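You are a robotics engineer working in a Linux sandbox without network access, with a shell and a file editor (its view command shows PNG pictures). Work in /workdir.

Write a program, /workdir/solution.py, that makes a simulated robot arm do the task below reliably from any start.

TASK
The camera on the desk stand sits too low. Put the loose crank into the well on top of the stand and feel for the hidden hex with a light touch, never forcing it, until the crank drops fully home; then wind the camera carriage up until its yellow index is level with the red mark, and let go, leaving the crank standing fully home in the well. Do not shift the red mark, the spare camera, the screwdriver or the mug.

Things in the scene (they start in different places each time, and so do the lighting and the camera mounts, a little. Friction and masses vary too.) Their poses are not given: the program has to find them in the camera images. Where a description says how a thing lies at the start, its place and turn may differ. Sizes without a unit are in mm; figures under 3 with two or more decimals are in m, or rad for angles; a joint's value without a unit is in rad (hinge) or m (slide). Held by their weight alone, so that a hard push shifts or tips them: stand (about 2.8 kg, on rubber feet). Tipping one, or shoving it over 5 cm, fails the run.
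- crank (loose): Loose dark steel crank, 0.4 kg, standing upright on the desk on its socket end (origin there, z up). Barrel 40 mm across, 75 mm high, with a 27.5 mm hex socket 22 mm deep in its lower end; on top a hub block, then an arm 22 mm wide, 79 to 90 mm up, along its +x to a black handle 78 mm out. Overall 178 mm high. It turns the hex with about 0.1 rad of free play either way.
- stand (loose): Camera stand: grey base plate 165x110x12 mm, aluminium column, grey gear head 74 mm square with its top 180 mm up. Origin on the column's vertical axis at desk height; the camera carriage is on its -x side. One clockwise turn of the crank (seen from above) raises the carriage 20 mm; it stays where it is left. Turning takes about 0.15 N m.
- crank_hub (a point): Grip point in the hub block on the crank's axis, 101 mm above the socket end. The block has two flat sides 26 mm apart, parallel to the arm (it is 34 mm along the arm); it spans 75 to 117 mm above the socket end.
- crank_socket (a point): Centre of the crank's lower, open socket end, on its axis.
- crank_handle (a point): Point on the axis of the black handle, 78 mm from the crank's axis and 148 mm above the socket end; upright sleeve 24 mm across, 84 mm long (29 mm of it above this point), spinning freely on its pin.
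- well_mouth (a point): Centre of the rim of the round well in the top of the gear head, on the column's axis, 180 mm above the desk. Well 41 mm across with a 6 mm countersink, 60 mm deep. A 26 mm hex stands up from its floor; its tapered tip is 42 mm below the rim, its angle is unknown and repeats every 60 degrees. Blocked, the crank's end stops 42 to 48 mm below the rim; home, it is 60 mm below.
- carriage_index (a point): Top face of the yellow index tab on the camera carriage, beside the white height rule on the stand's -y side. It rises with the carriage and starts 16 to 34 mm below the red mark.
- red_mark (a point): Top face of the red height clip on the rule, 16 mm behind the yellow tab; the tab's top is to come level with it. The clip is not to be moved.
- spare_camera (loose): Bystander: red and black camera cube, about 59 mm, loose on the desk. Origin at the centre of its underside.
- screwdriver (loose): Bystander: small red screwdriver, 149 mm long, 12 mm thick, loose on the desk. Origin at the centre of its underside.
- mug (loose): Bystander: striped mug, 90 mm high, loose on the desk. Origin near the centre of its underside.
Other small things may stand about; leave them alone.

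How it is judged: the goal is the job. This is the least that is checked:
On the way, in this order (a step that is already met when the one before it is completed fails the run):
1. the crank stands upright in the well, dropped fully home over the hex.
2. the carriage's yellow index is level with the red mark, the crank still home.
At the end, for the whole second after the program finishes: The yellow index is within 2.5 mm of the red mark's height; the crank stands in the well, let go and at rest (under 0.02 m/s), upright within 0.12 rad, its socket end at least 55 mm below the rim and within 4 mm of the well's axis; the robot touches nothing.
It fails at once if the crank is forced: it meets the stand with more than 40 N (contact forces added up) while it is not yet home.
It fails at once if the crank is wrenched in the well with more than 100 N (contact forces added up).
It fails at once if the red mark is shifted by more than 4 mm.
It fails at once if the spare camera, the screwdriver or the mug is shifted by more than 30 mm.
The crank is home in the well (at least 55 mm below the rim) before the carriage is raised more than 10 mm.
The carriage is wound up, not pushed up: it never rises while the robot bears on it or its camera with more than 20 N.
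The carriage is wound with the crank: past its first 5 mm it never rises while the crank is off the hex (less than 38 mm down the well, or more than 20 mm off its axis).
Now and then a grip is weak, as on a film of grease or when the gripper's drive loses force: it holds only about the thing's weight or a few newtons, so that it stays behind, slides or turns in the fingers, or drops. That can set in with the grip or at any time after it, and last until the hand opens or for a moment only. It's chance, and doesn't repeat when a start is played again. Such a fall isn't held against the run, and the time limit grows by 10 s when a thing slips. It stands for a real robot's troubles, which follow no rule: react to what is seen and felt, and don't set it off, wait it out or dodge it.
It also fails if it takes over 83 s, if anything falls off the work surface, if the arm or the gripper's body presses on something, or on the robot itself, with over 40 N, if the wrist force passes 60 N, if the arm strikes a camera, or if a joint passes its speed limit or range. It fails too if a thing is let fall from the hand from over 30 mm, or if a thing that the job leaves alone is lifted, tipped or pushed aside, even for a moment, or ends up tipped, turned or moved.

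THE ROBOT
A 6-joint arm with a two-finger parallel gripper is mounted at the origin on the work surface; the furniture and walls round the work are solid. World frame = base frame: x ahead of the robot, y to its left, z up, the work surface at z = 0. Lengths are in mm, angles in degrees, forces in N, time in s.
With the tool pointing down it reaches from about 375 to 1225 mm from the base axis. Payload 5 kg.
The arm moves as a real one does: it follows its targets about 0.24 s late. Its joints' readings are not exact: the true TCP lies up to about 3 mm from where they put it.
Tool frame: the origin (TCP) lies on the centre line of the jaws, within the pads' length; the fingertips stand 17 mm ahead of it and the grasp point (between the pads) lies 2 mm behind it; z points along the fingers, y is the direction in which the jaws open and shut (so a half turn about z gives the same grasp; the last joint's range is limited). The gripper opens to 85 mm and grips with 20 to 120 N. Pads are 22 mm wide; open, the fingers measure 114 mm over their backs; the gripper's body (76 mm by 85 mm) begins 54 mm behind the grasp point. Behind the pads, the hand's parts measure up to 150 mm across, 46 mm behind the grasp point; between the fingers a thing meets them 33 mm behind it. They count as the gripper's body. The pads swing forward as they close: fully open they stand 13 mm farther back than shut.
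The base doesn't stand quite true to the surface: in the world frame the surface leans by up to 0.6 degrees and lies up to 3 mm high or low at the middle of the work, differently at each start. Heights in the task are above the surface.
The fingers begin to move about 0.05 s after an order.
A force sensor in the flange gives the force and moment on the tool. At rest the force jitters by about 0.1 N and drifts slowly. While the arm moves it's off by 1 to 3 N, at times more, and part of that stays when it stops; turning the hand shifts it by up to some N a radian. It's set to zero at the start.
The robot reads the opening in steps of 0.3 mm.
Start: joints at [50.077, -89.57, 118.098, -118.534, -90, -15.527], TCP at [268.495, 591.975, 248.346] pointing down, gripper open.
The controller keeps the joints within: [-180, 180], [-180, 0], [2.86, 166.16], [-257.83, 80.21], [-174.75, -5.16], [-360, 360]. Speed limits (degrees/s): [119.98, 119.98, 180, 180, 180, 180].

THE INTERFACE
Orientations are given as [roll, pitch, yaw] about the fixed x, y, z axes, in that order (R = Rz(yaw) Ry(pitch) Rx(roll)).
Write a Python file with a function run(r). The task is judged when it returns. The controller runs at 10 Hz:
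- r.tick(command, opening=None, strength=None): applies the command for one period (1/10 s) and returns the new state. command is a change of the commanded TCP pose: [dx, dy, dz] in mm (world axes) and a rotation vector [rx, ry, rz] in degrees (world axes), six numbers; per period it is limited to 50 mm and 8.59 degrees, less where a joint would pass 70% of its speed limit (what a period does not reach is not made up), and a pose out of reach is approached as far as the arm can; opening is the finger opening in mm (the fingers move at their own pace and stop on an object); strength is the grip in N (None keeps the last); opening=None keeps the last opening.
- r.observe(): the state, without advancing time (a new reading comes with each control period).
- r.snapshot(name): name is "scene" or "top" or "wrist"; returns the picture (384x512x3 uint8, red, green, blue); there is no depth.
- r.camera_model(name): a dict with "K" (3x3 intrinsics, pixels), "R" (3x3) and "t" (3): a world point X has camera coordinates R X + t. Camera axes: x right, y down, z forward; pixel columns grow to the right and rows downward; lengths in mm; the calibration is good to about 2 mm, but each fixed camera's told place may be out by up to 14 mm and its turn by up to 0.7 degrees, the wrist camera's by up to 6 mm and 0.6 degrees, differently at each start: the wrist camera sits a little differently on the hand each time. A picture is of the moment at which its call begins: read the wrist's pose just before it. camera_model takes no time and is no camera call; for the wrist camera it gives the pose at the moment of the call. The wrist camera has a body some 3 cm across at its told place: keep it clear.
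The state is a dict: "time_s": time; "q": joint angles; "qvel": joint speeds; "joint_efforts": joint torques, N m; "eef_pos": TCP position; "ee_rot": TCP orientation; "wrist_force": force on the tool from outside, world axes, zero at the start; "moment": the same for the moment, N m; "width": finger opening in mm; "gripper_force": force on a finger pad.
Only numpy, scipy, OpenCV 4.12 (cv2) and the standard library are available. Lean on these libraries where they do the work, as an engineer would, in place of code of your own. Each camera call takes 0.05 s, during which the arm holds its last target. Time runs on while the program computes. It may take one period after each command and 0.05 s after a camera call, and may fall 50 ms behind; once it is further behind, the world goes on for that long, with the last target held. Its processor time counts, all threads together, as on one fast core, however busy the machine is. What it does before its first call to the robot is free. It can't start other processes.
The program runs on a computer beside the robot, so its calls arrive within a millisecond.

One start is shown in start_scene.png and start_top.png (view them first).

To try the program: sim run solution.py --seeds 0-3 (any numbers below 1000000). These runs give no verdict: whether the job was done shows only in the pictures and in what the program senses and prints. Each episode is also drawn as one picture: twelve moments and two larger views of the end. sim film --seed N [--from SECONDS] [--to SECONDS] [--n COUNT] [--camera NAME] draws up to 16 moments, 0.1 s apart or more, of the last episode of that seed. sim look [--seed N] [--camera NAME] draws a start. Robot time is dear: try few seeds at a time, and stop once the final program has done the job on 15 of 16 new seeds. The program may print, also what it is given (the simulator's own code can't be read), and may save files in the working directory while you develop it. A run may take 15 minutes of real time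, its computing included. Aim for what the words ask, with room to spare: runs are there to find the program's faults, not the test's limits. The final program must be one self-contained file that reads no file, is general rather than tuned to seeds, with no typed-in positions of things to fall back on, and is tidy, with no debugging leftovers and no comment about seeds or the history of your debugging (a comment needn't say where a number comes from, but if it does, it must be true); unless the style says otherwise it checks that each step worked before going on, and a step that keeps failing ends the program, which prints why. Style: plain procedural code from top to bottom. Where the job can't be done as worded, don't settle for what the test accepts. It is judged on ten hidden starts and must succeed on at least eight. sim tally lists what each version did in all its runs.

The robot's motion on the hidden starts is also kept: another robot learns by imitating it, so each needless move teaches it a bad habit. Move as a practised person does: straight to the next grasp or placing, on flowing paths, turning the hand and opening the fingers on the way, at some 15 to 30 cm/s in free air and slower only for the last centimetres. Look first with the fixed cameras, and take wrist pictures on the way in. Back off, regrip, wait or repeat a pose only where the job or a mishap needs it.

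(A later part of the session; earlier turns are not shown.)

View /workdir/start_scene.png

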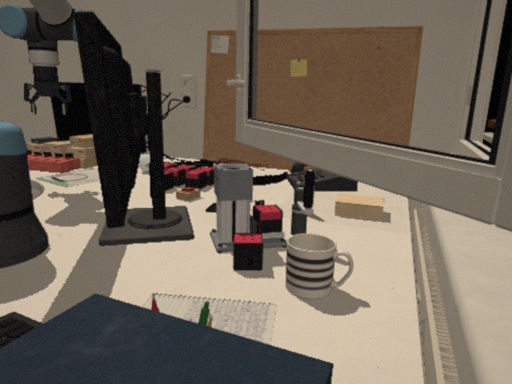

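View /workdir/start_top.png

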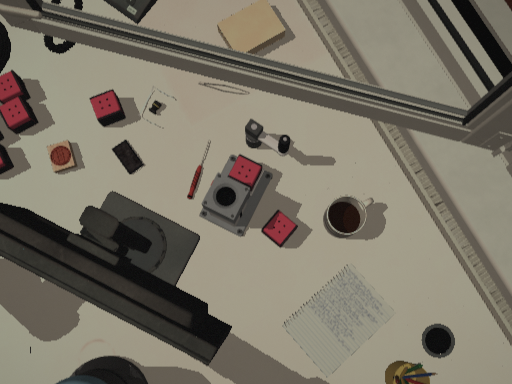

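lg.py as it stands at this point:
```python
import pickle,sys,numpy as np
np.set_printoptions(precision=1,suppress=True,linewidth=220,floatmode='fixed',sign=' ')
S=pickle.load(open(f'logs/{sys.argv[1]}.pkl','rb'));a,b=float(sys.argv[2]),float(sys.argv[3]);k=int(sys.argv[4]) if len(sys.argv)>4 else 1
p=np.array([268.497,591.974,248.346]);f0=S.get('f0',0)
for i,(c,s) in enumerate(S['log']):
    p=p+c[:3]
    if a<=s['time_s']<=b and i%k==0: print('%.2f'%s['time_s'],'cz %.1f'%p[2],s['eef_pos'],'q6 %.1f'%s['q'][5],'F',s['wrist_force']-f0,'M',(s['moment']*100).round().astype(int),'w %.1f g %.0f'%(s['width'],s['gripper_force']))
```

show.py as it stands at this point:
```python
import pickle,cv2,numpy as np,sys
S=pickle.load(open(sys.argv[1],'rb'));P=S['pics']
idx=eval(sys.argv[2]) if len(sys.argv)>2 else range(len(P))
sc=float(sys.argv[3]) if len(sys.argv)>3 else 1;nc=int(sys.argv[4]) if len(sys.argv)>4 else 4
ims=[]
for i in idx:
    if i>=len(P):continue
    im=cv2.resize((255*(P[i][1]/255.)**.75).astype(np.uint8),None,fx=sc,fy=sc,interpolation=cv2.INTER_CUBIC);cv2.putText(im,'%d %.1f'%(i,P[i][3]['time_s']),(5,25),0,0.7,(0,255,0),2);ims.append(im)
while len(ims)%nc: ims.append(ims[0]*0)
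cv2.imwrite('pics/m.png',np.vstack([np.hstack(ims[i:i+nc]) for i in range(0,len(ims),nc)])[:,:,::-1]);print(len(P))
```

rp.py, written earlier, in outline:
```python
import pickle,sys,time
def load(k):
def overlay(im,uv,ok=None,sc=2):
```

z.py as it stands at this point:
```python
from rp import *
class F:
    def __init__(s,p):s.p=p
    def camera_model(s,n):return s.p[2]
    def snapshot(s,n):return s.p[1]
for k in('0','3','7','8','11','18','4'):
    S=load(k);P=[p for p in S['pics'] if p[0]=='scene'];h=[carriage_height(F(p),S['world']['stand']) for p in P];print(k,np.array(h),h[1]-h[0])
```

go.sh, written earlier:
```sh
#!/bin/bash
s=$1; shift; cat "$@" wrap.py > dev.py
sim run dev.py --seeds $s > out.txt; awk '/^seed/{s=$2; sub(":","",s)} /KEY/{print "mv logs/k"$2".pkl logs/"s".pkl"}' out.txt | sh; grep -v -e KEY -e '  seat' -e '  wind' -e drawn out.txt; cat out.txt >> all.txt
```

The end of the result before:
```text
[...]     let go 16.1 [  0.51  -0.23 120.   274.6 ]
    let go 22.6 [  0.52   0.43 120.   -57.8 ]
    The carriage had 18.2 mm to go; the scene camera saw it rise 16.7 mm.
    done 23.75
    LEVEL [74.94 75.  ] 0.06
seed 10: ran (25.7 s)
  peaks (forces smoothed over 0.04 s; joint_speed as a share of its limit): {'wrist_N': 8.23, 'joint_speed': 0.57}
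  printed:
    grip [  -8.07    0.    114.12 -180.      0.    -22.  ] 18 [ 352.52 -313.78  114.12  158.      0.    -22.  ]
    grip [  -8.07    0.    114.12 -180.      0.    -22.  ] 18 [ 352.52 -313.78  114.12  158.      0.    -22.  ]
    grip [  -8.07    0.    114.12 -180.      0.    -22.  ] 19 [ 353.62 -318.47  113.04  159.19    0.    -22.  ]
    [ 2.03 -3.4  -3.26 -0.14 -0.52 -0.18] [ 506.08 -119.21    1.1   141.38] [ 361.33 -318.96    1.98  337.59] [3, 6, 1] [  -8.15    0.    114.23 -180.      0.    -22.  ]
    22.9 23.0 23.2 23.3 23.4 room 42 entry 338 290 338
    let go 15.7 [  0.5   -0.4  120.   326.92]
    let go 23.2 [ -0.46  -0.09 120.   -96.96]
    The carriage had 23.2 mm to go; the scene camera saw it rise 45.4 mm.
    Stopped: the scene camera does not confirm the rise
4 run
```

```bash
cd /workdir; python3 lg.py 2 7.0 9.6; awk '/^seed 2:/{f=1} /^seed 13:/{f=0} f&&/fit|score/' out.txt; python3 show.py logs/2.pkl "range(12,24)" 1 4; cp pics/m.png pics/s.png; cat > z.py <<'E'
from rp import *
ims=[]
for k in('10','11','13'):
    S=load(k);w=S['world'];P=[p for p in S['pics'] if p[0]=='scene'];c=project(P[0][2],place([-75,30,85],w['stand']))
    ims.append(np.vstack([cv2.resize(cv2.getRectSubPix(p[1],(70,70),tuple(c.round())),None,fx=5,fy=5,interpolation=2) for p in P[:2]]))
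cv2.imwrite('pics/m.png',np.hstack(ims)[:,:,::-1])
E
python3 z.py
```

View /workdir/pics/s.png

View /workdir/pics/m.png

```text
7.05 cz 110.1 [ 436.1 -343.9  128.8] q6 -242.1 F [-2.1  3.3 -0.3] M [  2 -31   3] w 52.1 g 0
7.15 cz 108.0 [ 436.1 -343.7  120.0] q6 -242.1 F [-0.7  2.9  0.6] M [  2 -30   3] w 52.1 g 0
7.25 cz 107.6 [ 436.0 -343.6  114.0] q6 -242.1 F [-2.9  2.4  0.2] M [  1 -30   4] w 52.1 g 0
7.35 cz 107.6 [ 436.0 -343.6  110.5] q6 -242.1 F [-2.7  3.9 -0.5] M [  1 -30   3] w 52.1 g 0
7.45 cz 107.6 [ 436.0 -343.6  108.8] q6 -242.1 F [-1.9  2.9 -0.3] M [  1 -30   4] w 52.1 g 0
7.60 cz 107.6 [ 436.1 -343.6  107.9] q6 -242.1 F [-2.3  2.7  0.1] M [  1 -30   3] w 46.2 g 0
7.70 cz 107.6 [ 436.1 -343.6  107.7] q6 -242.1 F [-2.3  2.8 -0.4] M [  2 -30   4] w 31.2 g 0
7.80 cz 107.6 [ 436.2 -343.7  107.8] q6 -242.1 F [-2.6  2.9  3.4] M [ -2 -10   3] w 25.3 g 45
7.90 cz 107.6 [ 436.2 -343.8  107.8] q6 -242.1 F [-2.8  3.3  3.3] M [12 -7  1] w 25.3 g 45
8.00 cz 109.1 [ 436.2 -343.7  107.8] q6 -242.1 F [-2.1  3.0  2.6] M [ 17 -19   4] w 25.3 g 45
8.15 cz 113.6 [ 436.0 -343.5  108.3] q6 -242.1 F [-1.8  2.3 -1.8] M [ -8 -46   5] w 25.5 g 21
8.25 cz 122.6 [ 436.0 -343.5  110.0] q6 -242.1 F [-2.3  2.8 -2.3] M [-14 -41   4] w 25.5 g 20
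8.40 cz 136.1 [ 436.0 -343.5  116.9] q6 -242.1 F [-1.4  2.7 -2.2] M [ -7 -35   4] w 25.5 g 16
8.50 cz 152.6 [ 436.0 -343.5  123.9] q6 -242.1 F [-1.7  1.2 -3.2] M [ -6 -37   4] w 25.3 g 19
8.65 cz 166.8 [ 436.2 -343.7  140.3] q6 -242.1 F [-1.4  2.2  0.0] M [  1 -30   2] w 26.8 g 0
8.75 cz 175.1 [ 436.2 -343.7  151.2] q6 -242.1 F [-0.7  2.5 -1.7] M [  2 -29   2] w 41.8 g 0
8.85 cz 175.8 [ 436.2 -343.7  161.8] q6 -242.1 F [-2.8  2.8  1.1] M [  2 -28   4] w 51.9 g 0
8.95 cz 171.3 [ 436.2 -343.7  169.1] q6 -242.1 F [-2.7  3.1 -0.4] M [  0 -28   3] w 52.1 g 0
9.05 cz 166.1 [ 436.2 -343.7  171.6] q6 -242.1 F [-2.3  2.4  0.4] M [  1 -28   4] w 52.1 g 0
9.15 cz 162.3 [ 436.1 -343.6  170.1] q6 -242.1 F [-1.7  1.4 -0.5] M [  2 -29   3] w 52.1 g 0
9.25 cz 161.6 [ 436.0 -343.5  167.0] q6 -242.1 F [-1.4  3.1 -0.8] M [  0 -29   2] w 52.1 g 0
9.35 cz 161.6 [ 436.0 -343.5  164.3] q6 -242.1 F [-1.4  3.3  0.8] M [  3 -30   3] w 52.1 g 0
9.45 cz 161.6 [ 436.0 -343.4  162.8] q6 -242.0 F [-2.2  2.4  0.4] M [  3 -30   4] w 52.1 g 0
9.55 cz 163.1 [ 436.0 -343.4  162.1] q6 -242.0 F [-2.5  2.3  0.3] M [  3 -30   3] w 57.8 g 0
    crank score [ 450.  -340.8    0.    10. ] 0.9221602021324549
    fit 8.00 [ -2.01  -0.34 108.37 180.52   0.08  -8.4 ] 1.0 0.97 25.3 45
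    fit 8.25 [ -1.86  -0.11 109.13 180.83   0.05  -8.46] 1.0 0.97 25.5 20
    fit 8.50 [ -1.63  -0.06 108.3  179.58   0.01  -7.96] 0.19 0.51 25.3 19
    fit 8.50 [ -3.4   -0.66 125.36 181.02   0.05  -8.17] 1.0 0.95 25.3 19
    crank score [ 556.8 -320.     0.   258. ] 0.7846254648135147
32
```

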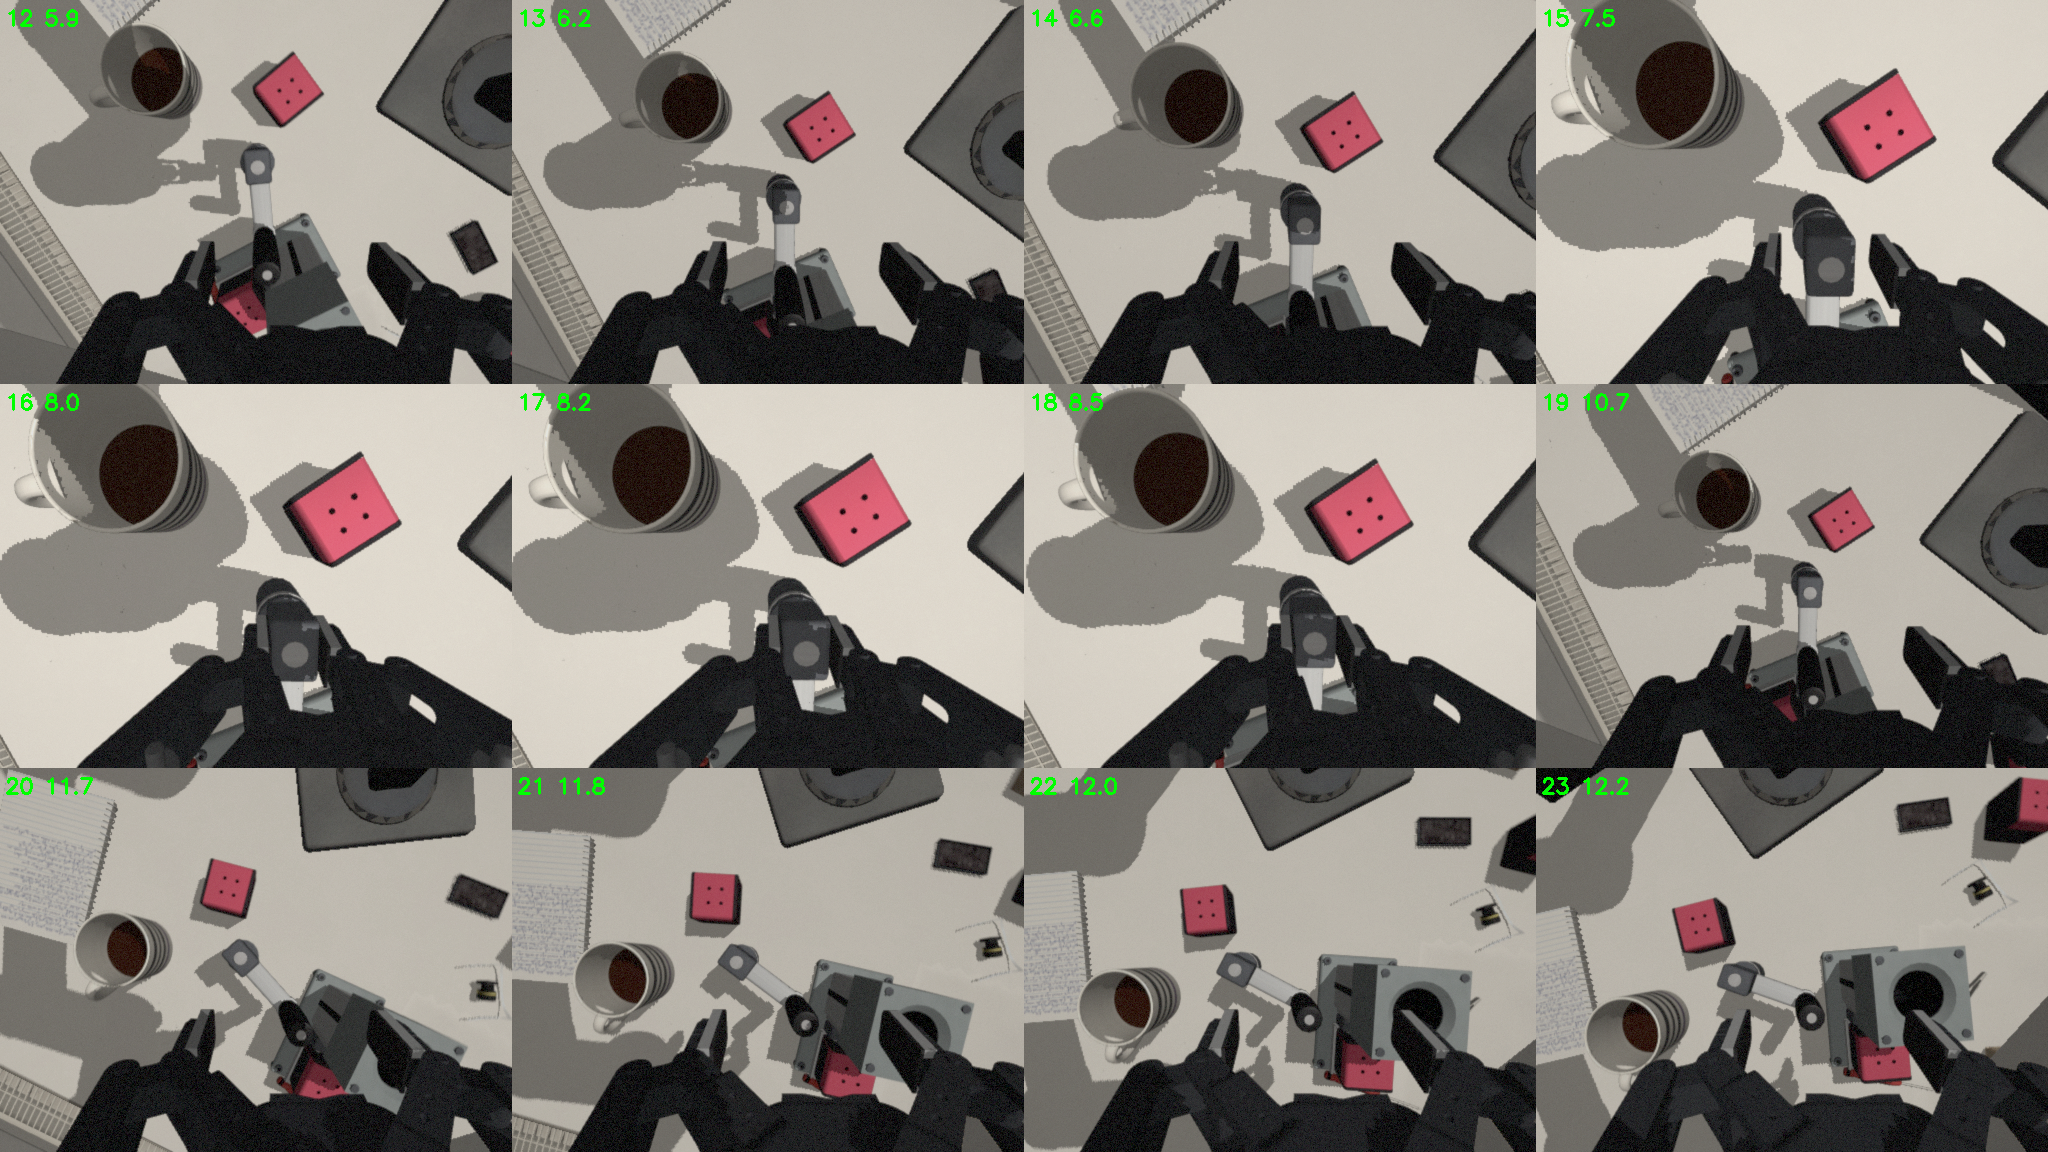

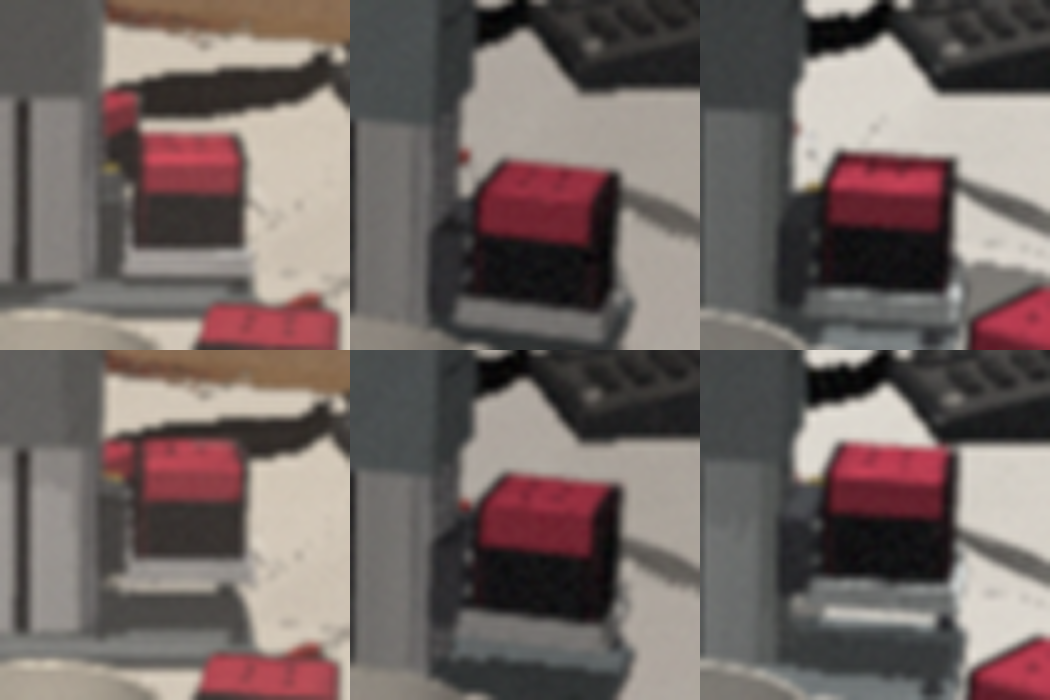

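```bash
cd /workdir && cat -n solution.py | sed -n 1,430p
```

```bash
cd /workdir && cat -n solution.py | sed -n 431,900p
```

```bash
cd /workdir && cat go.sh wrap.py post.py ed.py rp.py lg.py show.py z2.py; ls logs; sim tally
```

```text
     1	"""Put the loose crank into the stand's well, feel for the hex and wind the carriage up to the red mark.
     2	
     3	Lengths are in mm, angles in degrees. A thing's pose is [x, y, z, yaw]. A hand pose is
     4	[x, y, z, yaw, roll, tilt]: with roll and tilt zero the tool points down; tilt is about the jaw axis, and
     5	yaw is not wrapped. A grip is a hand pose in the crank's frame. The crank is held by its hub throughout
     6	and wound with the last joint.
     7	"""
     8	import itertools
     9	
    10	import cv2
    11	import numpy as np
    12	from scipy.ndimage import gaussian_filter1d
    13	from scipy.optimize import least_squares
    14	from scipy.spatial.transform import Rotation
    15	from scipy.special import expit
    16	
    17	cv2.setNumThreads(1)
    18	
    19	# Stand and crank, in their own frames.
    20	RIM, WELL_DEPTH, HEX_TIP = 180.0, 60.0, 42.0
    21	MARKS = np.array([-34.0, -45.0, 70.0])          # between the yellow tab and the red clip
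    22	HANDLE_OUT, CRANK_TOP, HUB_CAP = 78.0, 178.0, 118.0
    23	CRANK_WEIGHT, CRANK_CENTRE = np.array([0, 0, -3.9]), np.array([18.0, 0, 75.0])
    24	CRANK_BOXES = np.array([[(-16, -12, 76), (16, 12, 114)], [(17, -10, 80), (88, 10, 89)], [(69, -9, 96), (87, 9, 175)]])
    25	DEGREES_PER_MM, FREE_PLAY = 360 / 20, 11.0
    26	
    27	# Fixed furniture that the arm keeps clear of: (azimuth of the box's x axis, low corner, high corner).
    28	SASH_AZIMUTH, SASH_DISTANCE = -14.4, 723.0
    29	FURNITURE = [
    30	    (-26.6, (219, -169, 380), (253, 380, 463)),     # monitor, top of the panel
    31	    (-26.6, (223, -169, 100), (264, 380, 380)),     # monitor, rest of the panel
    32	    (-26.6, (250, -115, 130), (279, 330, 418)),     # monitor, rear housing
    33	    (-26.6, (270, 70, 0), (355, 138, 388)),         # monitor, post
    34	    (SASH_AZIMUTH, (SASH_DISTANCE, -700, 155), (800, 430, 1500)),   # open window sash
    35	    (SASH_AZIMUTH, (680, 220, 350), (SASH_DISTANCE, 430, 460)),     # its handle
    36	]
    37	WAY_IN = np.array([540.0, 320.0, 280.0])            # between the monitor and the sash
    38	
    39	# Part of the desk that is searched in the top picture.
    40	PLAN_CORNER, PLAN_SIZE, PLAN_STEP = np.array([200.0, -750.0]), (280, 420), 2.0
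    41	
    42	# Grips on the hub: on its flats, leaning away from the handle or a little towards it, or across its ends.
    43	GRIPS = np.array([(0, 0, 104, 0, 0, -lean) for lean in range(0, 51, 2)]
    44	                 + [(-lean**2 / 60, 0, 104 + 0.46 * lean, 180, 0, -lean) for lean in range(0, 29, 2)]
    45	                 + [(0, 0, 113, side, 0, -lean) for side in (90, 270) for lean in range(45, 61, 3)], float)
    46	GRIP_FORCE, FULL_FORCE, GRIP_OPENING, WIDE_OPEN = 45.0, 120.0, 52.0, 85.0
    47	FIRM, LOOSE = np.array([[0.3, 0.2, 0.5, 0.5, 0.05, 0.15], [2, 0.5, 2, 1, 0.05, 1]])    # how far a grip may be from a guess
    48	
    49	FAST, TURN = 27.0, 8.2                              # per control period, in free air
    50	SMOOTHING = np.array([1, 2, 3, 3, 2, 1]) / 12
    51	WRIST_TO_TCP, WRIST_LIMIT = 272.0, 355.0
    52	HOVER, HANDLE_ROOM = 125.0, 21.0
    53	TOUCH, STIFFNESS = 5.5, 9.0                         # N while feeling for the hex, and N per mm pressed
    54	LEVEL = 12.0                                        # crank angle within which the index counts as level
    55	UP = np.array([0, 0, 1.0])
    56	
    57	
    58	def give_up(why):
    59	    raise RuntimeError(why)
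    60	
    61	
    62	# ---------------------------------------------------------------- geometry
    63	
    64	def heading(degrees):
    65	    angle = np.radians(degrees)
    66	    return np.stack([np.cos(angle), np.sin(angle), 0 * angle], -1)
    67	
    68	
    69	def nearest_turn(angle, near):
    70	    return near + (angle - near + 180) % 360 - 180
    71	
    72	
    73	def turn_z(degrees):
    74	    c, s = np.cos(np.radians(degrees)), np.sin(np.radians(degrees))
    75	    return np.array([[c, -s, 0], [s, c, 0], [0, 0, 1]])
    76	
    77	
    78	def ring(radius, count, z=0.0):
    79	    return radius * heading(np.arange(count) * 360 / count) + z * UP
    80	
    81	
    82	def place(points, pose):
    83	    return np.asarray(points, float) @ turn_z(pose[3]).T + pose[:3]
    84	
    85	
    86	def spin(points, yaws):
    87	    """The points turned about z by each of the yaws."""
    88	    x, y, z = np.asarray(points, float).T
    89	    return heading(yaws)[:, None] * x[:, None] + heading(yaws + 90)[:, None] * y[:, None] + np.outer(z, UP)
    90	
    91	
    92	def hand_axes(pose):
    93	    return Rotation.from_euler("ZXY", np.asarray(pose)[..., 3:], degrees=True).as_matrix() * [1, -1, -1]
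    94	
    95	
    96	def hand_for(crank, grip):
    97	    """The hand pose that has this grip on a crank with this pose."""
    98	    return np.concatenate([place(grip[:3], crank), [crank[3] + grip[3]], grip[4:]])
    99	
   100	
   101	def grip_on(crank, hand):
   102	    """The grip that a hand with this pose has on an upright crank with this pose."""
   103	    return np.concatenate([turn_z(-crank[3]) @ (hand[:3] - crank[:3]), [hand[3] - crank[3]], hand[4:]])
   104	
   105	
   106	def crank_for(hand, grip):
   107	    """The crank's pose (of its socket end) when a hand with this pose has this grip on it."""
   108	    return np.append(hand[:3] - hand_axes(hand) @ hand_axes(grip).T @ grip[:3], hand[3] - grip[3])
   109	
   110	
   111	def base_angle(point):
   112	    """The first joint's angle with the wrist centre at this point; hand down, the last joint's is this less the yaw."""
   113	    x, y = np.asarray(point).T[:2]
   114	    return np.degrees(np.arctan2(y, x) - np.arcsin(np.minimum(174.15 / np.hypot(x, y), 1)))
   115	
   116	
   117	def clearance(arm, poses, stand):
   118	    """Least gap between the arm, as chains of spheres, and the furniture or the stand, for each hand pose."""
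   119	    flat = np.reshape(poses, (-1, 6))
   120	    axes = hand_axes(flat)
   121	    jaws, tool = axes[:, :, 1], axes[:, :, 2]
   122	    wrist3 = flat[:, :3] - WRIST_TO_TCP * tool
   123	    ahead = heading(base_angle(wrist3))
   124	    left = np.cross(UP, ahead)
   125	    out = np.cross(tool, left)
   126	    out /= np.linalg.norm(out, axis=1, keepdims=True)
   127	    shoulder, wrist2 = 180.7 * UP, wrist3 - 119.85 * out
   128	    wrist1 = wrist2 - 174.15 * left
   129	    span = np.linalg.norm(wrist1 - shoulder, axis=1)
   130	    lift = (np.arctan2(wrist1[:, 2] - shoulder[2], (wrist1 * ahead).sum(1))
   131	            + np.arccos(np.clip((612.7**2 + span**2 - 571.55**2) / (2 * 612.7 * span), -1, 1)))
   132	    upper_arm = 612.7 * (np.cos(lift)[:, None] * ahead + np.sin(lift)[:, None] * UP)
   133	    knuckles, camera = flat[:, :3] - 50 * tool, flat[:, :3] + axes @ eye_of(arm["camera"])
   134	    links = [(shoulder + 0.3 * upper_arm + 176 * left, shoulder + 0.6 * upper_arm + 176 * left, 57, 7),
   135	             (0.6 * (shoulder + upper_arm) + 0.4 * wrist1 + 39 * left, wrist1 + 39 * left, 44, 16),
   136	             (wrist1 + 9 * left, wrist2, 50, 6),
   137	             (wrist2 - 30 * out, wrist3 + 10 * out, 47, 6),
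   138	             (wrist3 - 60 * tool, wrist3 + 180 * tool, 46, 6),
   139	             (knuckles - 51 * jaws, knuckles + 51 * jaws, 20, 4),
   140	             (camera, camera, 22, 1)]
   141	    centres = np.concatenate([np.linspace(a, b, count) for a, b, _, count in links])
   142	    radii = np.concatenate([[radius] * count for _, _, radius, count in links])[:, None]
   143	    foot = turn_z(-stand[3]) @ stand[:3]
   144	    gaps = []
   145	    for azimuth, low, high in FURNITURE + [(stand[3], foot + (-37, -37, 0), foot + (37, 37, RIM)),
   146	                                           (stand[3], foot + (-105, -45, 0), foot + (0, 45, 115))]:
   147	        local = np.tensordot(turn_z(-azimuth), centres, (1, 2))
   148	        outside = sum((p - np.clip(p, a, b)) ** 2 for p, a, b in zip(local, low, high))
   149	        gaps.append((np.sqrt(outside) - radii).min(0))
   150	    return np.min(gaps, 0).reshape(np.shape(poses)[:-1])
   151	
   152	
   153	# ---------------------------------------------------------------- pictures
   154	
   155	def camera_of(r, name):
   156	    return {key: np.array(value, float) for key, value in r.camera_model(name).items()}
   157	
   158	
   159	def picture(r, name):
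   160	    camera = camera_of(r, name)
   161	    return r.snapshot(name), camera
   162	
   163	
   164	def eye_of(camera):
   165	    return -camera["R"].T @ camera["t"]
   166	
   167	
   168	def seen_from(camera, axes, origin):
   169	    """The camera's model in the frame with these axes and this origin."""
   170	    return {"K": camera["K"], "R": camera["R"] @ axes, "t": camera["R"] @ origin + camera["t"]}
   171	
   172	
   173	def remounted(camera, mount):
   174	    """The wrist camera's model, corrected by the estimated error of its mount."""
   175	    twist = cv2.Rodrigues(np.radians(mount[3:]))[0]
   176	    return {"K": camera["K"], "R": twist @ camera["R"], "t": twist @ (camera["t"] - mount[:3])}
   177	
   178	
   179	def project(camera, points):
   180	    pixels = (np.asarray(points, float) @ camera["R"].T + camera["t"]) @ camera["K"].T
   181	    return pixels[..., :2] / np.maximum(pixels[..., 2:], 1)
   182	
   183	
   184	def sample(channel, pixels):
   185	    grid = np.float32(pixels).reshape(len(pixels), -1, 2)
   186	    return cv2.remap(channel, grid, None, cv2.INTER_LINEAR, borderMode=cv2.BORDER_REPLICATE).reshape(pixels.shape[:-1])
   187	
   188	
   189	def grey(image):
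   190	    return cv2.cvtColor(image, cv2.COLOR_RGB2GRAY).astype(np.float32)
   191	
   192	
   193	def redness(image):
   194	    red, green, _ = cv2.split(np.float32(image))
   195	    return np.clip(3 * (red - green) / (red + 20), 0, 1)
   196	
   197	
   198	def unhidden(arm, world, pixels, margin):
   199	    """Which wrist pixels are inside the picture and not covered by the hand."""
   200	    camera, opening = remounted(arm["camera"], world["mount"]), arm["state"]["width"]
   201	    eye, fingertips = eye_of(camera), 17 - 13 * (opening / WIDE_OPEN) ** 2
   202	    rays = np.column_stack([pixels, np.ones(len(pixels))]) @ np.linalg.inv(camera["K"]).T @ camera["R"]
   203	    free = (np.abs(pixels - [256, 192]) < [250, 186]).all(1)
   204	    for pad_side in (12, -11):
   205	        _, y, z = (eye + rays * (pad_side - eye[0]) / np.minimum(rays[:, :1], -1e-3)).T
   206	        free &= (z > fingertips + margin) | ((np.abs(y) < opening / 2 - margin) & (z > -55))
   207	    return free
   208	
   209	
   210	# ---------------------------------------------------------------- finding things in the top picture
   211	
   212	def plan_views(shade, camera, z, offsets):
   213	    """The picture redrawn as a plan of the plane at height z, once for each offset of the plan's corner."""
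   214	    rotation, views = camera["R"], []
   215	    for offset in offsets:
   216	        corner = rotation @ (np.append(PLAN_CORNER, z) + offset) + camera["t"]
   217	        homography = camera["K"] @ np.column_stack([rotation[:, :2] * PLAN_STEP, corner])
   218	        views.append(cv2.warpPerspective(shade, homography, PLAN_SIZE, flags=cv2.INTER_LINEAR | cv2.WARP_INVERSE_MAP,
   219	                                         borderMode=cv2.BORDER_REPLICATE))
   220	    return np.array(views)
   221	
   222	
   223	def plan_peaks(contrasts, count):
   224	    """Places on the desk at which all the contrasts are high together, best first, and their scores."""
   225	    score = contrasts.mean(0) - contrasts.std(0)
   226	    rows, columns = np.nonzero(score == cv2.dilate(score, np.ones((7, 7))))
   227	    best = np.argsort(-score[rows, columns])[:count]
   228	    spots = PLAN_CORNER + PLAN_STEP * np.column_stack([columns[best], rows[best]])
   229	    return np.column_stack([spots, np.zeros(len(best))]), score[rows[best], columns[best]]
   230	
   231	
   232	def find_stand(image, camera):
   233	    """The stand's pose: a dark disc in a lighter square, with the red camera beside it."""
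   234	    shade = np.log(grey(image) + 12)
   235	    contrasts = plan_views(shade, camera, RIM, ring(31, 12)) - plan_views(shade, camera, RIM, ring(17, 12))
   236	    spots, darkness = plan_peaks(contrasts, 8)
   237	    yaws = np.arange(0.0, 360, 2)
   238	    patch = spin([(x, y, 80) for x in (-85, -75, -65) for y in (-22, 0, 22)], yaws)
   239	    red = sample(redness(image), project(camera, spots[:, None, None] + patch)).mean(2)
   240	    score = darkness * (red.max(1) > 0.7)
   241	    best = score.argmax()
   242	    if score[best] < 0.15:
   243	        give_up("the stand is not in the top picture")
   244	    x, y, _ = np.maximum(red[best] - 0.7 * red[best].max(), 0) @ heading(yaws)
   245	    return np.append(spots[best], np.degrees(np.arctan2(y, x)) % 360)
   246	
   247	
   248	def match_crank(shade, camera, spots):
   249	    """The upright crank, at one of these spots, that best matches its light caps and arm and dark hub and handle."""
   250	    handle, yaws = [HANDLE_OUT, 0, 0], np.arange(0.0, 360, 2)
   251	    parts = [(ring(0.5, 2, HUB_CAP), 1), (ring(3.5, 6, HUB_CAP), 1), (ring(10.5, 10, HUB_CAP - 1), -0.4),
   252	             (ring(0.5, 4, CRANK_TOP) + handle, 0.7), (ring(8, 10, CRANK_TOP - 1) + handle, -1),
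   253	             ([(x, y, 90) for x in (36, 44, 52) for y in (-5, 5)], 1)]
   254	    pattern = np.concatenate([[value] * len(points) for points, value in parts])
   255	    pattern = (pattern - pattern.mean()) / np.linalg.norm(pattern - pattern.mean())
   256	    seen = sample(shade, project(camera, spots[:, None, None] + spin(np.vstack([p for p, _ in parts]), yaws)))
   257	    seen -= seen.mean(2, keepdims=True)
   258	    score = seen @ pattern / (np.linalg.norm(seen, axis=2) + 0.2)
   259	    spot, yaw = np.unravel_index(score.argmax(), score.shape)
   260	    return np.append(spots[spot], yaws[yaw]), score.max()
   261	
   262	
   263	def find_crank(image, camera):
   264	    """The pose of the crank standing on the desk, or None."""
   265	    shade = np.log(grey(image) + 12)
   266	    contrasts = plan_views(shade, camera, HUB_CAP, [np.zeros(3)]) - plan_views(shade, camera, HUB_CAP, ring(10.5, 8))
   267	    spots = plan_peaks(contrasts, 10)[0][:, None] + np.vstack([np.zeros(3), ring(1.2, 4)])
   268	    crank, score = match_crank(shade, camera, spots.reshape(-1, 3))
   269	    print("crank score", crank, score)  # DEV
   270	    return crank if score > 0.78 else None
   271	
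   272	
   273	# ---------------------------------------------------------------- fitting edges in the wrist pictures
   274	# An edge model has rows of point, tangent and polarity (1: lighter outside, -1: darker outside, 0: either).
   275	
   276	def arc_edges(x, z, radius, angles, polarity):
   277	    return np.column_stack([radius * heading(angles) + [x, 0, z], heading(angles + 90), np.full(len(angles), polarity)])
   278	
   279	
   280	def line_edges(a, b, count, polarity=0):
   281	    tangent = np.subtract(b, a) / np.linalg.norm(np.subtract(b, a))
   282	    return np.column_stack([np.linspace(a, b, count), np.tile([*tangent, polarity], (count, 1))])
   283	
   284	
   285	def rectangle_edges(x, y, z, count):
   286	    return np.vstack([line_edges((side * x, -0.7 * y, z), (side * x, 0.7 * y, z), count) for side in (-1, 1)]
   287	                     + [line_edges((-0.7 * x, side * y, z), (0.7 * x, side * y, z), count) for side in (-1, 1)])
   288	
   289	
   290	def cylinder_edges(x, radius, bottom, top, eye):
   291	    """Outline of a dark upright cylinder seen from above and aside: its near lower rim and, up to top, its sides."""
   292	    towards = np.degrees(np.arctan2(eye[1], eye[0] - x))
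   293	    half = np.degrees(np.arccos(min(radius / np.hypot(eye[0] - x, eye[1]), 1)))
   294	    edges = [arc_edges(x, bottom, radius, towards + np.linspace(-half, half, 12 if half > 40 else 0), 1)]
   295	    if top is not None and half > 40:
   296	        a, b = radius * heading(np.array([towards + half, towards - half])) + [x, 0, 0]
   297	        edges += [line_edges(a + (bottom + 8) * UP, a + top * UP, 5, 1), line_edges(b + top * UP, b + (bottom + 8) * UP, 5, 1)]
   298	    return np.vstack(edges)
   299	
   300	
   301	AROUND = np.arange(0, 360, 22.5)
   302	WELL_EDGES = arc_edges(0, 173.8, 20.2, np.arange(0, 360, 11.25), 1)
   303	HUB_EDGES, HANDLE_EDGES = arc_edges(0, HUB_CAP, 6.7, AROUND, -1), arc_edges(HANDLE_OUT, CRANK_TOP, 3.85, AROUND, -1)
   304	BLOCK_EDGES = rectangle_edges(16.5, 12.9, 114.8, 3)
   305	ARM_EDGES = np.vstack([line_edges((28, y, 90), (56, y, 90), 6) for y in (-11, 11)])
   306	SEARCH_EDGES = np.vstack([HUB_EDGES, HANDLE_EDGES, BLOCK_EDGES, ARM_EDGES,
   307	                          arc_edges(0, 0.5, 20, AROUND, 1), arc_edges(HANDLE_OUT, 93, 10.2, AROUND, 1)])
   308	EDGES = {
   309	    "stand": np.vstack([WELL_EDGES, rectangle_edges(37, 37, RIM, 6)]),
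   310	    "crank": np.vstack([HUB_EDGES, HANDLE_EDGES, BLOCK_EDGES]),
   311	    "fingers": np.vstack([line_edges(np.multiply(a, (1, side, 1)), np.multiply(b, (1, side, 1)), 8, -side)
   312	                          for side in (-1, 1)
   313	                          for a, b in [((-10, 42.2, -19), (-10, 42.2, -5)), ((-7, 42.2, 1.5), (7, 42.2, 1.5)),
   314	                                       ((10, 44.2, 1.5), (10, 47.2, 1.5))]]),
   315	}
   316	FIRST_REACH = {"stand": (36, 36, 0), "crank": (15, 15, 0), "fingers": (9, 9, 7)}
   317	
   318	
   319	def edge_pixels(camera, edges, pose=np.zeros(4)):
   320	    pixels = project(camera, place(edges[:, :3], pose))
   321	    along = project(camera, place(edges[:, :3] + edges[:, 3:6], pose)) - pixels
   322	    return pixels, along[:, ::-1] * [-1, 1] / np.linalg.norm(along, axis=1, keepdims=True)
   323	
   324	
   325	def signed(step, polarity):
   326	    return np.where(polarity == 0, np.abs(step), step * polarity)
   327	
   328	
   329	def snap_to_edges(shade, pixels, normals, polarity, reach):
   330	    """The strongest edge along each normal, to a fraction of a pixel, and whether there is one."""
   331	    offsets = np.arange(-reach - 0.5, reach + 0.6, 0.5)
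   332	    lines = pixels[:, None] + normals[:, None] * offsets[:, None]
   333	    profile = sum(sample(shade, lines + k * (normals[:, ::-1] * [-1, 1])[:, None]) for k in (-1, 0, 1)) / 3
   334	    step = signed(profile[:, 2:] - profile[:, :-2], polarity[:, None])
   335	    peak = step[:, 1:-1].argmax(1) + 1
   336	    a, b, c = (step[np.arange(len(peak)), peak + k] for k in (-1, 0, 1))
   337	    offset = offsets[peak + 1] + 0.25 * (a - c) / np.minimum(a - 2 * b + c, -1e-6)
   338	    return pixels + normals * offset[:, None], (b > 3) & (b >= a) & (b >= c)
   339	
   340	
   341	def edge_contrast(shade, pixels, normals, polarity, gap=1.5):
   342	    step = np.log((sample(shade, pixels + gap * normals) + 10) / (sample(shade, pixels - gap * normals) + 10))
   343	    return np.minimum(signed(step, polarity), 0.6) * np.where(polarity == 0, 0.3, 1)
   344	
   345	
   346	def best_shift(shade, camera, edges, pose, reach):
   347	    """The pose moved, by up to reach along each axis, to where its edges have the most contrast."""
   348	    counts = (19, 19, 7) if reach[2] else (45, 45, 1)
   349	    shifts = np.stack(np.meshgrid(*map(np.linspace, np.negative(reach), reach, counts)), -1).reshape(-1, 3)
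   350	    pixels = project(camera, place(edges[:, :3], pose) + shifts[:, None])
   351	    score = edge_contrast(shade, pixels, edge_pixels(camera, edges, pose)[1], edges[:, 6]).sum(1)
   352	    return pose + np.append(shifts[score.argmax()], 0)
   353	
   354	
   355	def robust_fit(errors, start, prior, spread):
   356	    """Parameters that make the pixel errors small, outliers aside, while staying near the prior."""
   357	    x = start
   358	    for tolerance in (2.0, 0.5):
   359	        weights = (1 + (errors(x) / tolerance) ** 2) ** -0.5 / 0.4
   360	        x = x + least_squares(lambda step: np.concatenate([errors(x + step) * weights, (x + step - prior) / spread]),
   361	                              np.zeros(len(x)), method="lm", ftol=1e-3).x
   362	    return x
   363	
   364	
   365	def adjust(world, lens):
   366	    """Fit the camera mount and the poses of stand and crank to all the edges seen so far."""
   367	    def errors(x):
   368	        things = np.select([names == "stand", names == "crank"], [place(points, x[6:10]), place(points, x[10:])], points)
   369	        in_camera = np.einsum("nij,nj->ni", rotations, things) + shifts
   370	        pixels = project(remounted({"K": lens, "R": np.eye(3), "t": np.zeros(3)}, x[:6]), in_camera)
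   371	        return ((pixels - found) * normals).sum(1)
   372	
   373	    names, rotations, shifts, points, found, normals = map(np.concatenate, zip(*world["sightings"]))
   374	    x = np.concatenate([world["mount"], world["stand"], world["crank"]])
   375	    x = robust_fit(errors, x, x * [0, 0, 0, 0, 0, 0, 1, 1, 0, 1, 1, 1, 0, 1],
   376	                   np.array([3, 3, 3, 0.3, 0.3, 0.3, 20, 20, 2.5, 5, 20, 20, 2.5, 5]))
   377	    world["mount"], world["stand"], world["crank"] = x[:6], x[6:10], x[10:]
   378	
   379	
   380	def views_of(world, name):
   381	    return sum(sighting[0][0, 0] == name for sighting in world["sightings"])
   382	
   383	
   384	def sight(arm, world, name, image, camera):
   385	    """Add a wrist picture of the stand, the crank or the open fingers to the fit, unless its edges disagree."""
   386	    earlier, first = dict(world), views_of(world, name) == 0
   387	    shade, edges, pose = grey(image), EDGES[name], world.get(name, np.zeros(4))
   388	    if name != "fingers":
   389	        edges = edges[unhidden(arm, world, edge_pixels(remounted(camera, world["mount"]), edges, pose)[0], 3)]
   390	    if first:
   391	        pose = best_shift(shade, remounted(camera, world["mount"]), edges, pose, FIRST_REACH[name])
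   392	        if name in world:
   393	            world[name] = pose
   394	    for reach in (4, 2):
   395	        pixels, normals = edge_pixels(remounted(camera, world["mount"]), edges, pose)
   396	        found, good = snap_to_edges(shade, pixels, normals, edges[:, 6], reach)
   397	        if good.sum() < 12:
   398	            break
   399	        shared = [np.repeat([value], good.sum(), 0) for value in ([name], camera["R"], camera["t"])]
   400	        world["sightings"] = earlier["sightings"] + [(*shared, edges[good, :3], found[good], normals[good])]
   401	        adjust(world, camera["K"])
   402	        pose = world.get(name, np.zeros(4))
   403	    pixels, _ = edge_pixels(remounted(camera, world["mount"]), edges, pose)
   404	    agreeing = good & (np.abs(((pixels - found) * normals).sum(1)) < 0.8)
   405	    if agreeing[edges[:, 6] != 0].mean() < 0.65:
   406	        world.update(earlier)
   407	    elif first and name == "stand":
   408	        # The top camera's error is much the same at the crank as at the stand.
   409	        if not views_of(world, "crank"):
   410	            world["crank"] = world["crank"] + (world["stand"] - earlier["stand"]) * [1, 1, 0, 0]
   411	
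   412	
   413	def look_at(r, arm, world, name, spacing):
   414	    """Sight the stand or the crank if it is in clear view and the camera has moved on; True if a picture was taken."""
   415	    camera = remounted(camera_of(r, "wrist"), world["mount"])
   416	    points, eye = place((WELL_EDGES if name == "stand" else HUB_EDGES)[:, :3], world[name]), eye_of(camera)
   417	    if (np.linalg.norm(eye - points.mean(0)) > 300 or np.linalg.norm(eye - arm["eyes"].get(name, 0)) < spacing
   418	            or not unhidden(arm, world, project(camera, points), 3).all()):
   419	        return False
   420	    arm["eyes"][name] = eye
   421	    sight(arm, world, name, *picture(r, "wrist"))
   422	    return True
   423	
   424	
   425	# ---------------------------------------------------------------- the crank in the hand
   426	
   427	def grip_camera(arm, world, grip):
   428	    """The wrist camera's model in the frame of a crank held with this grip."""
   429	    axes = hand_axes(grip)
   430	    return seen_from(remounted(arm["camera"], world["mount"]), axes.T, -axes.T @ grip[:3])
```

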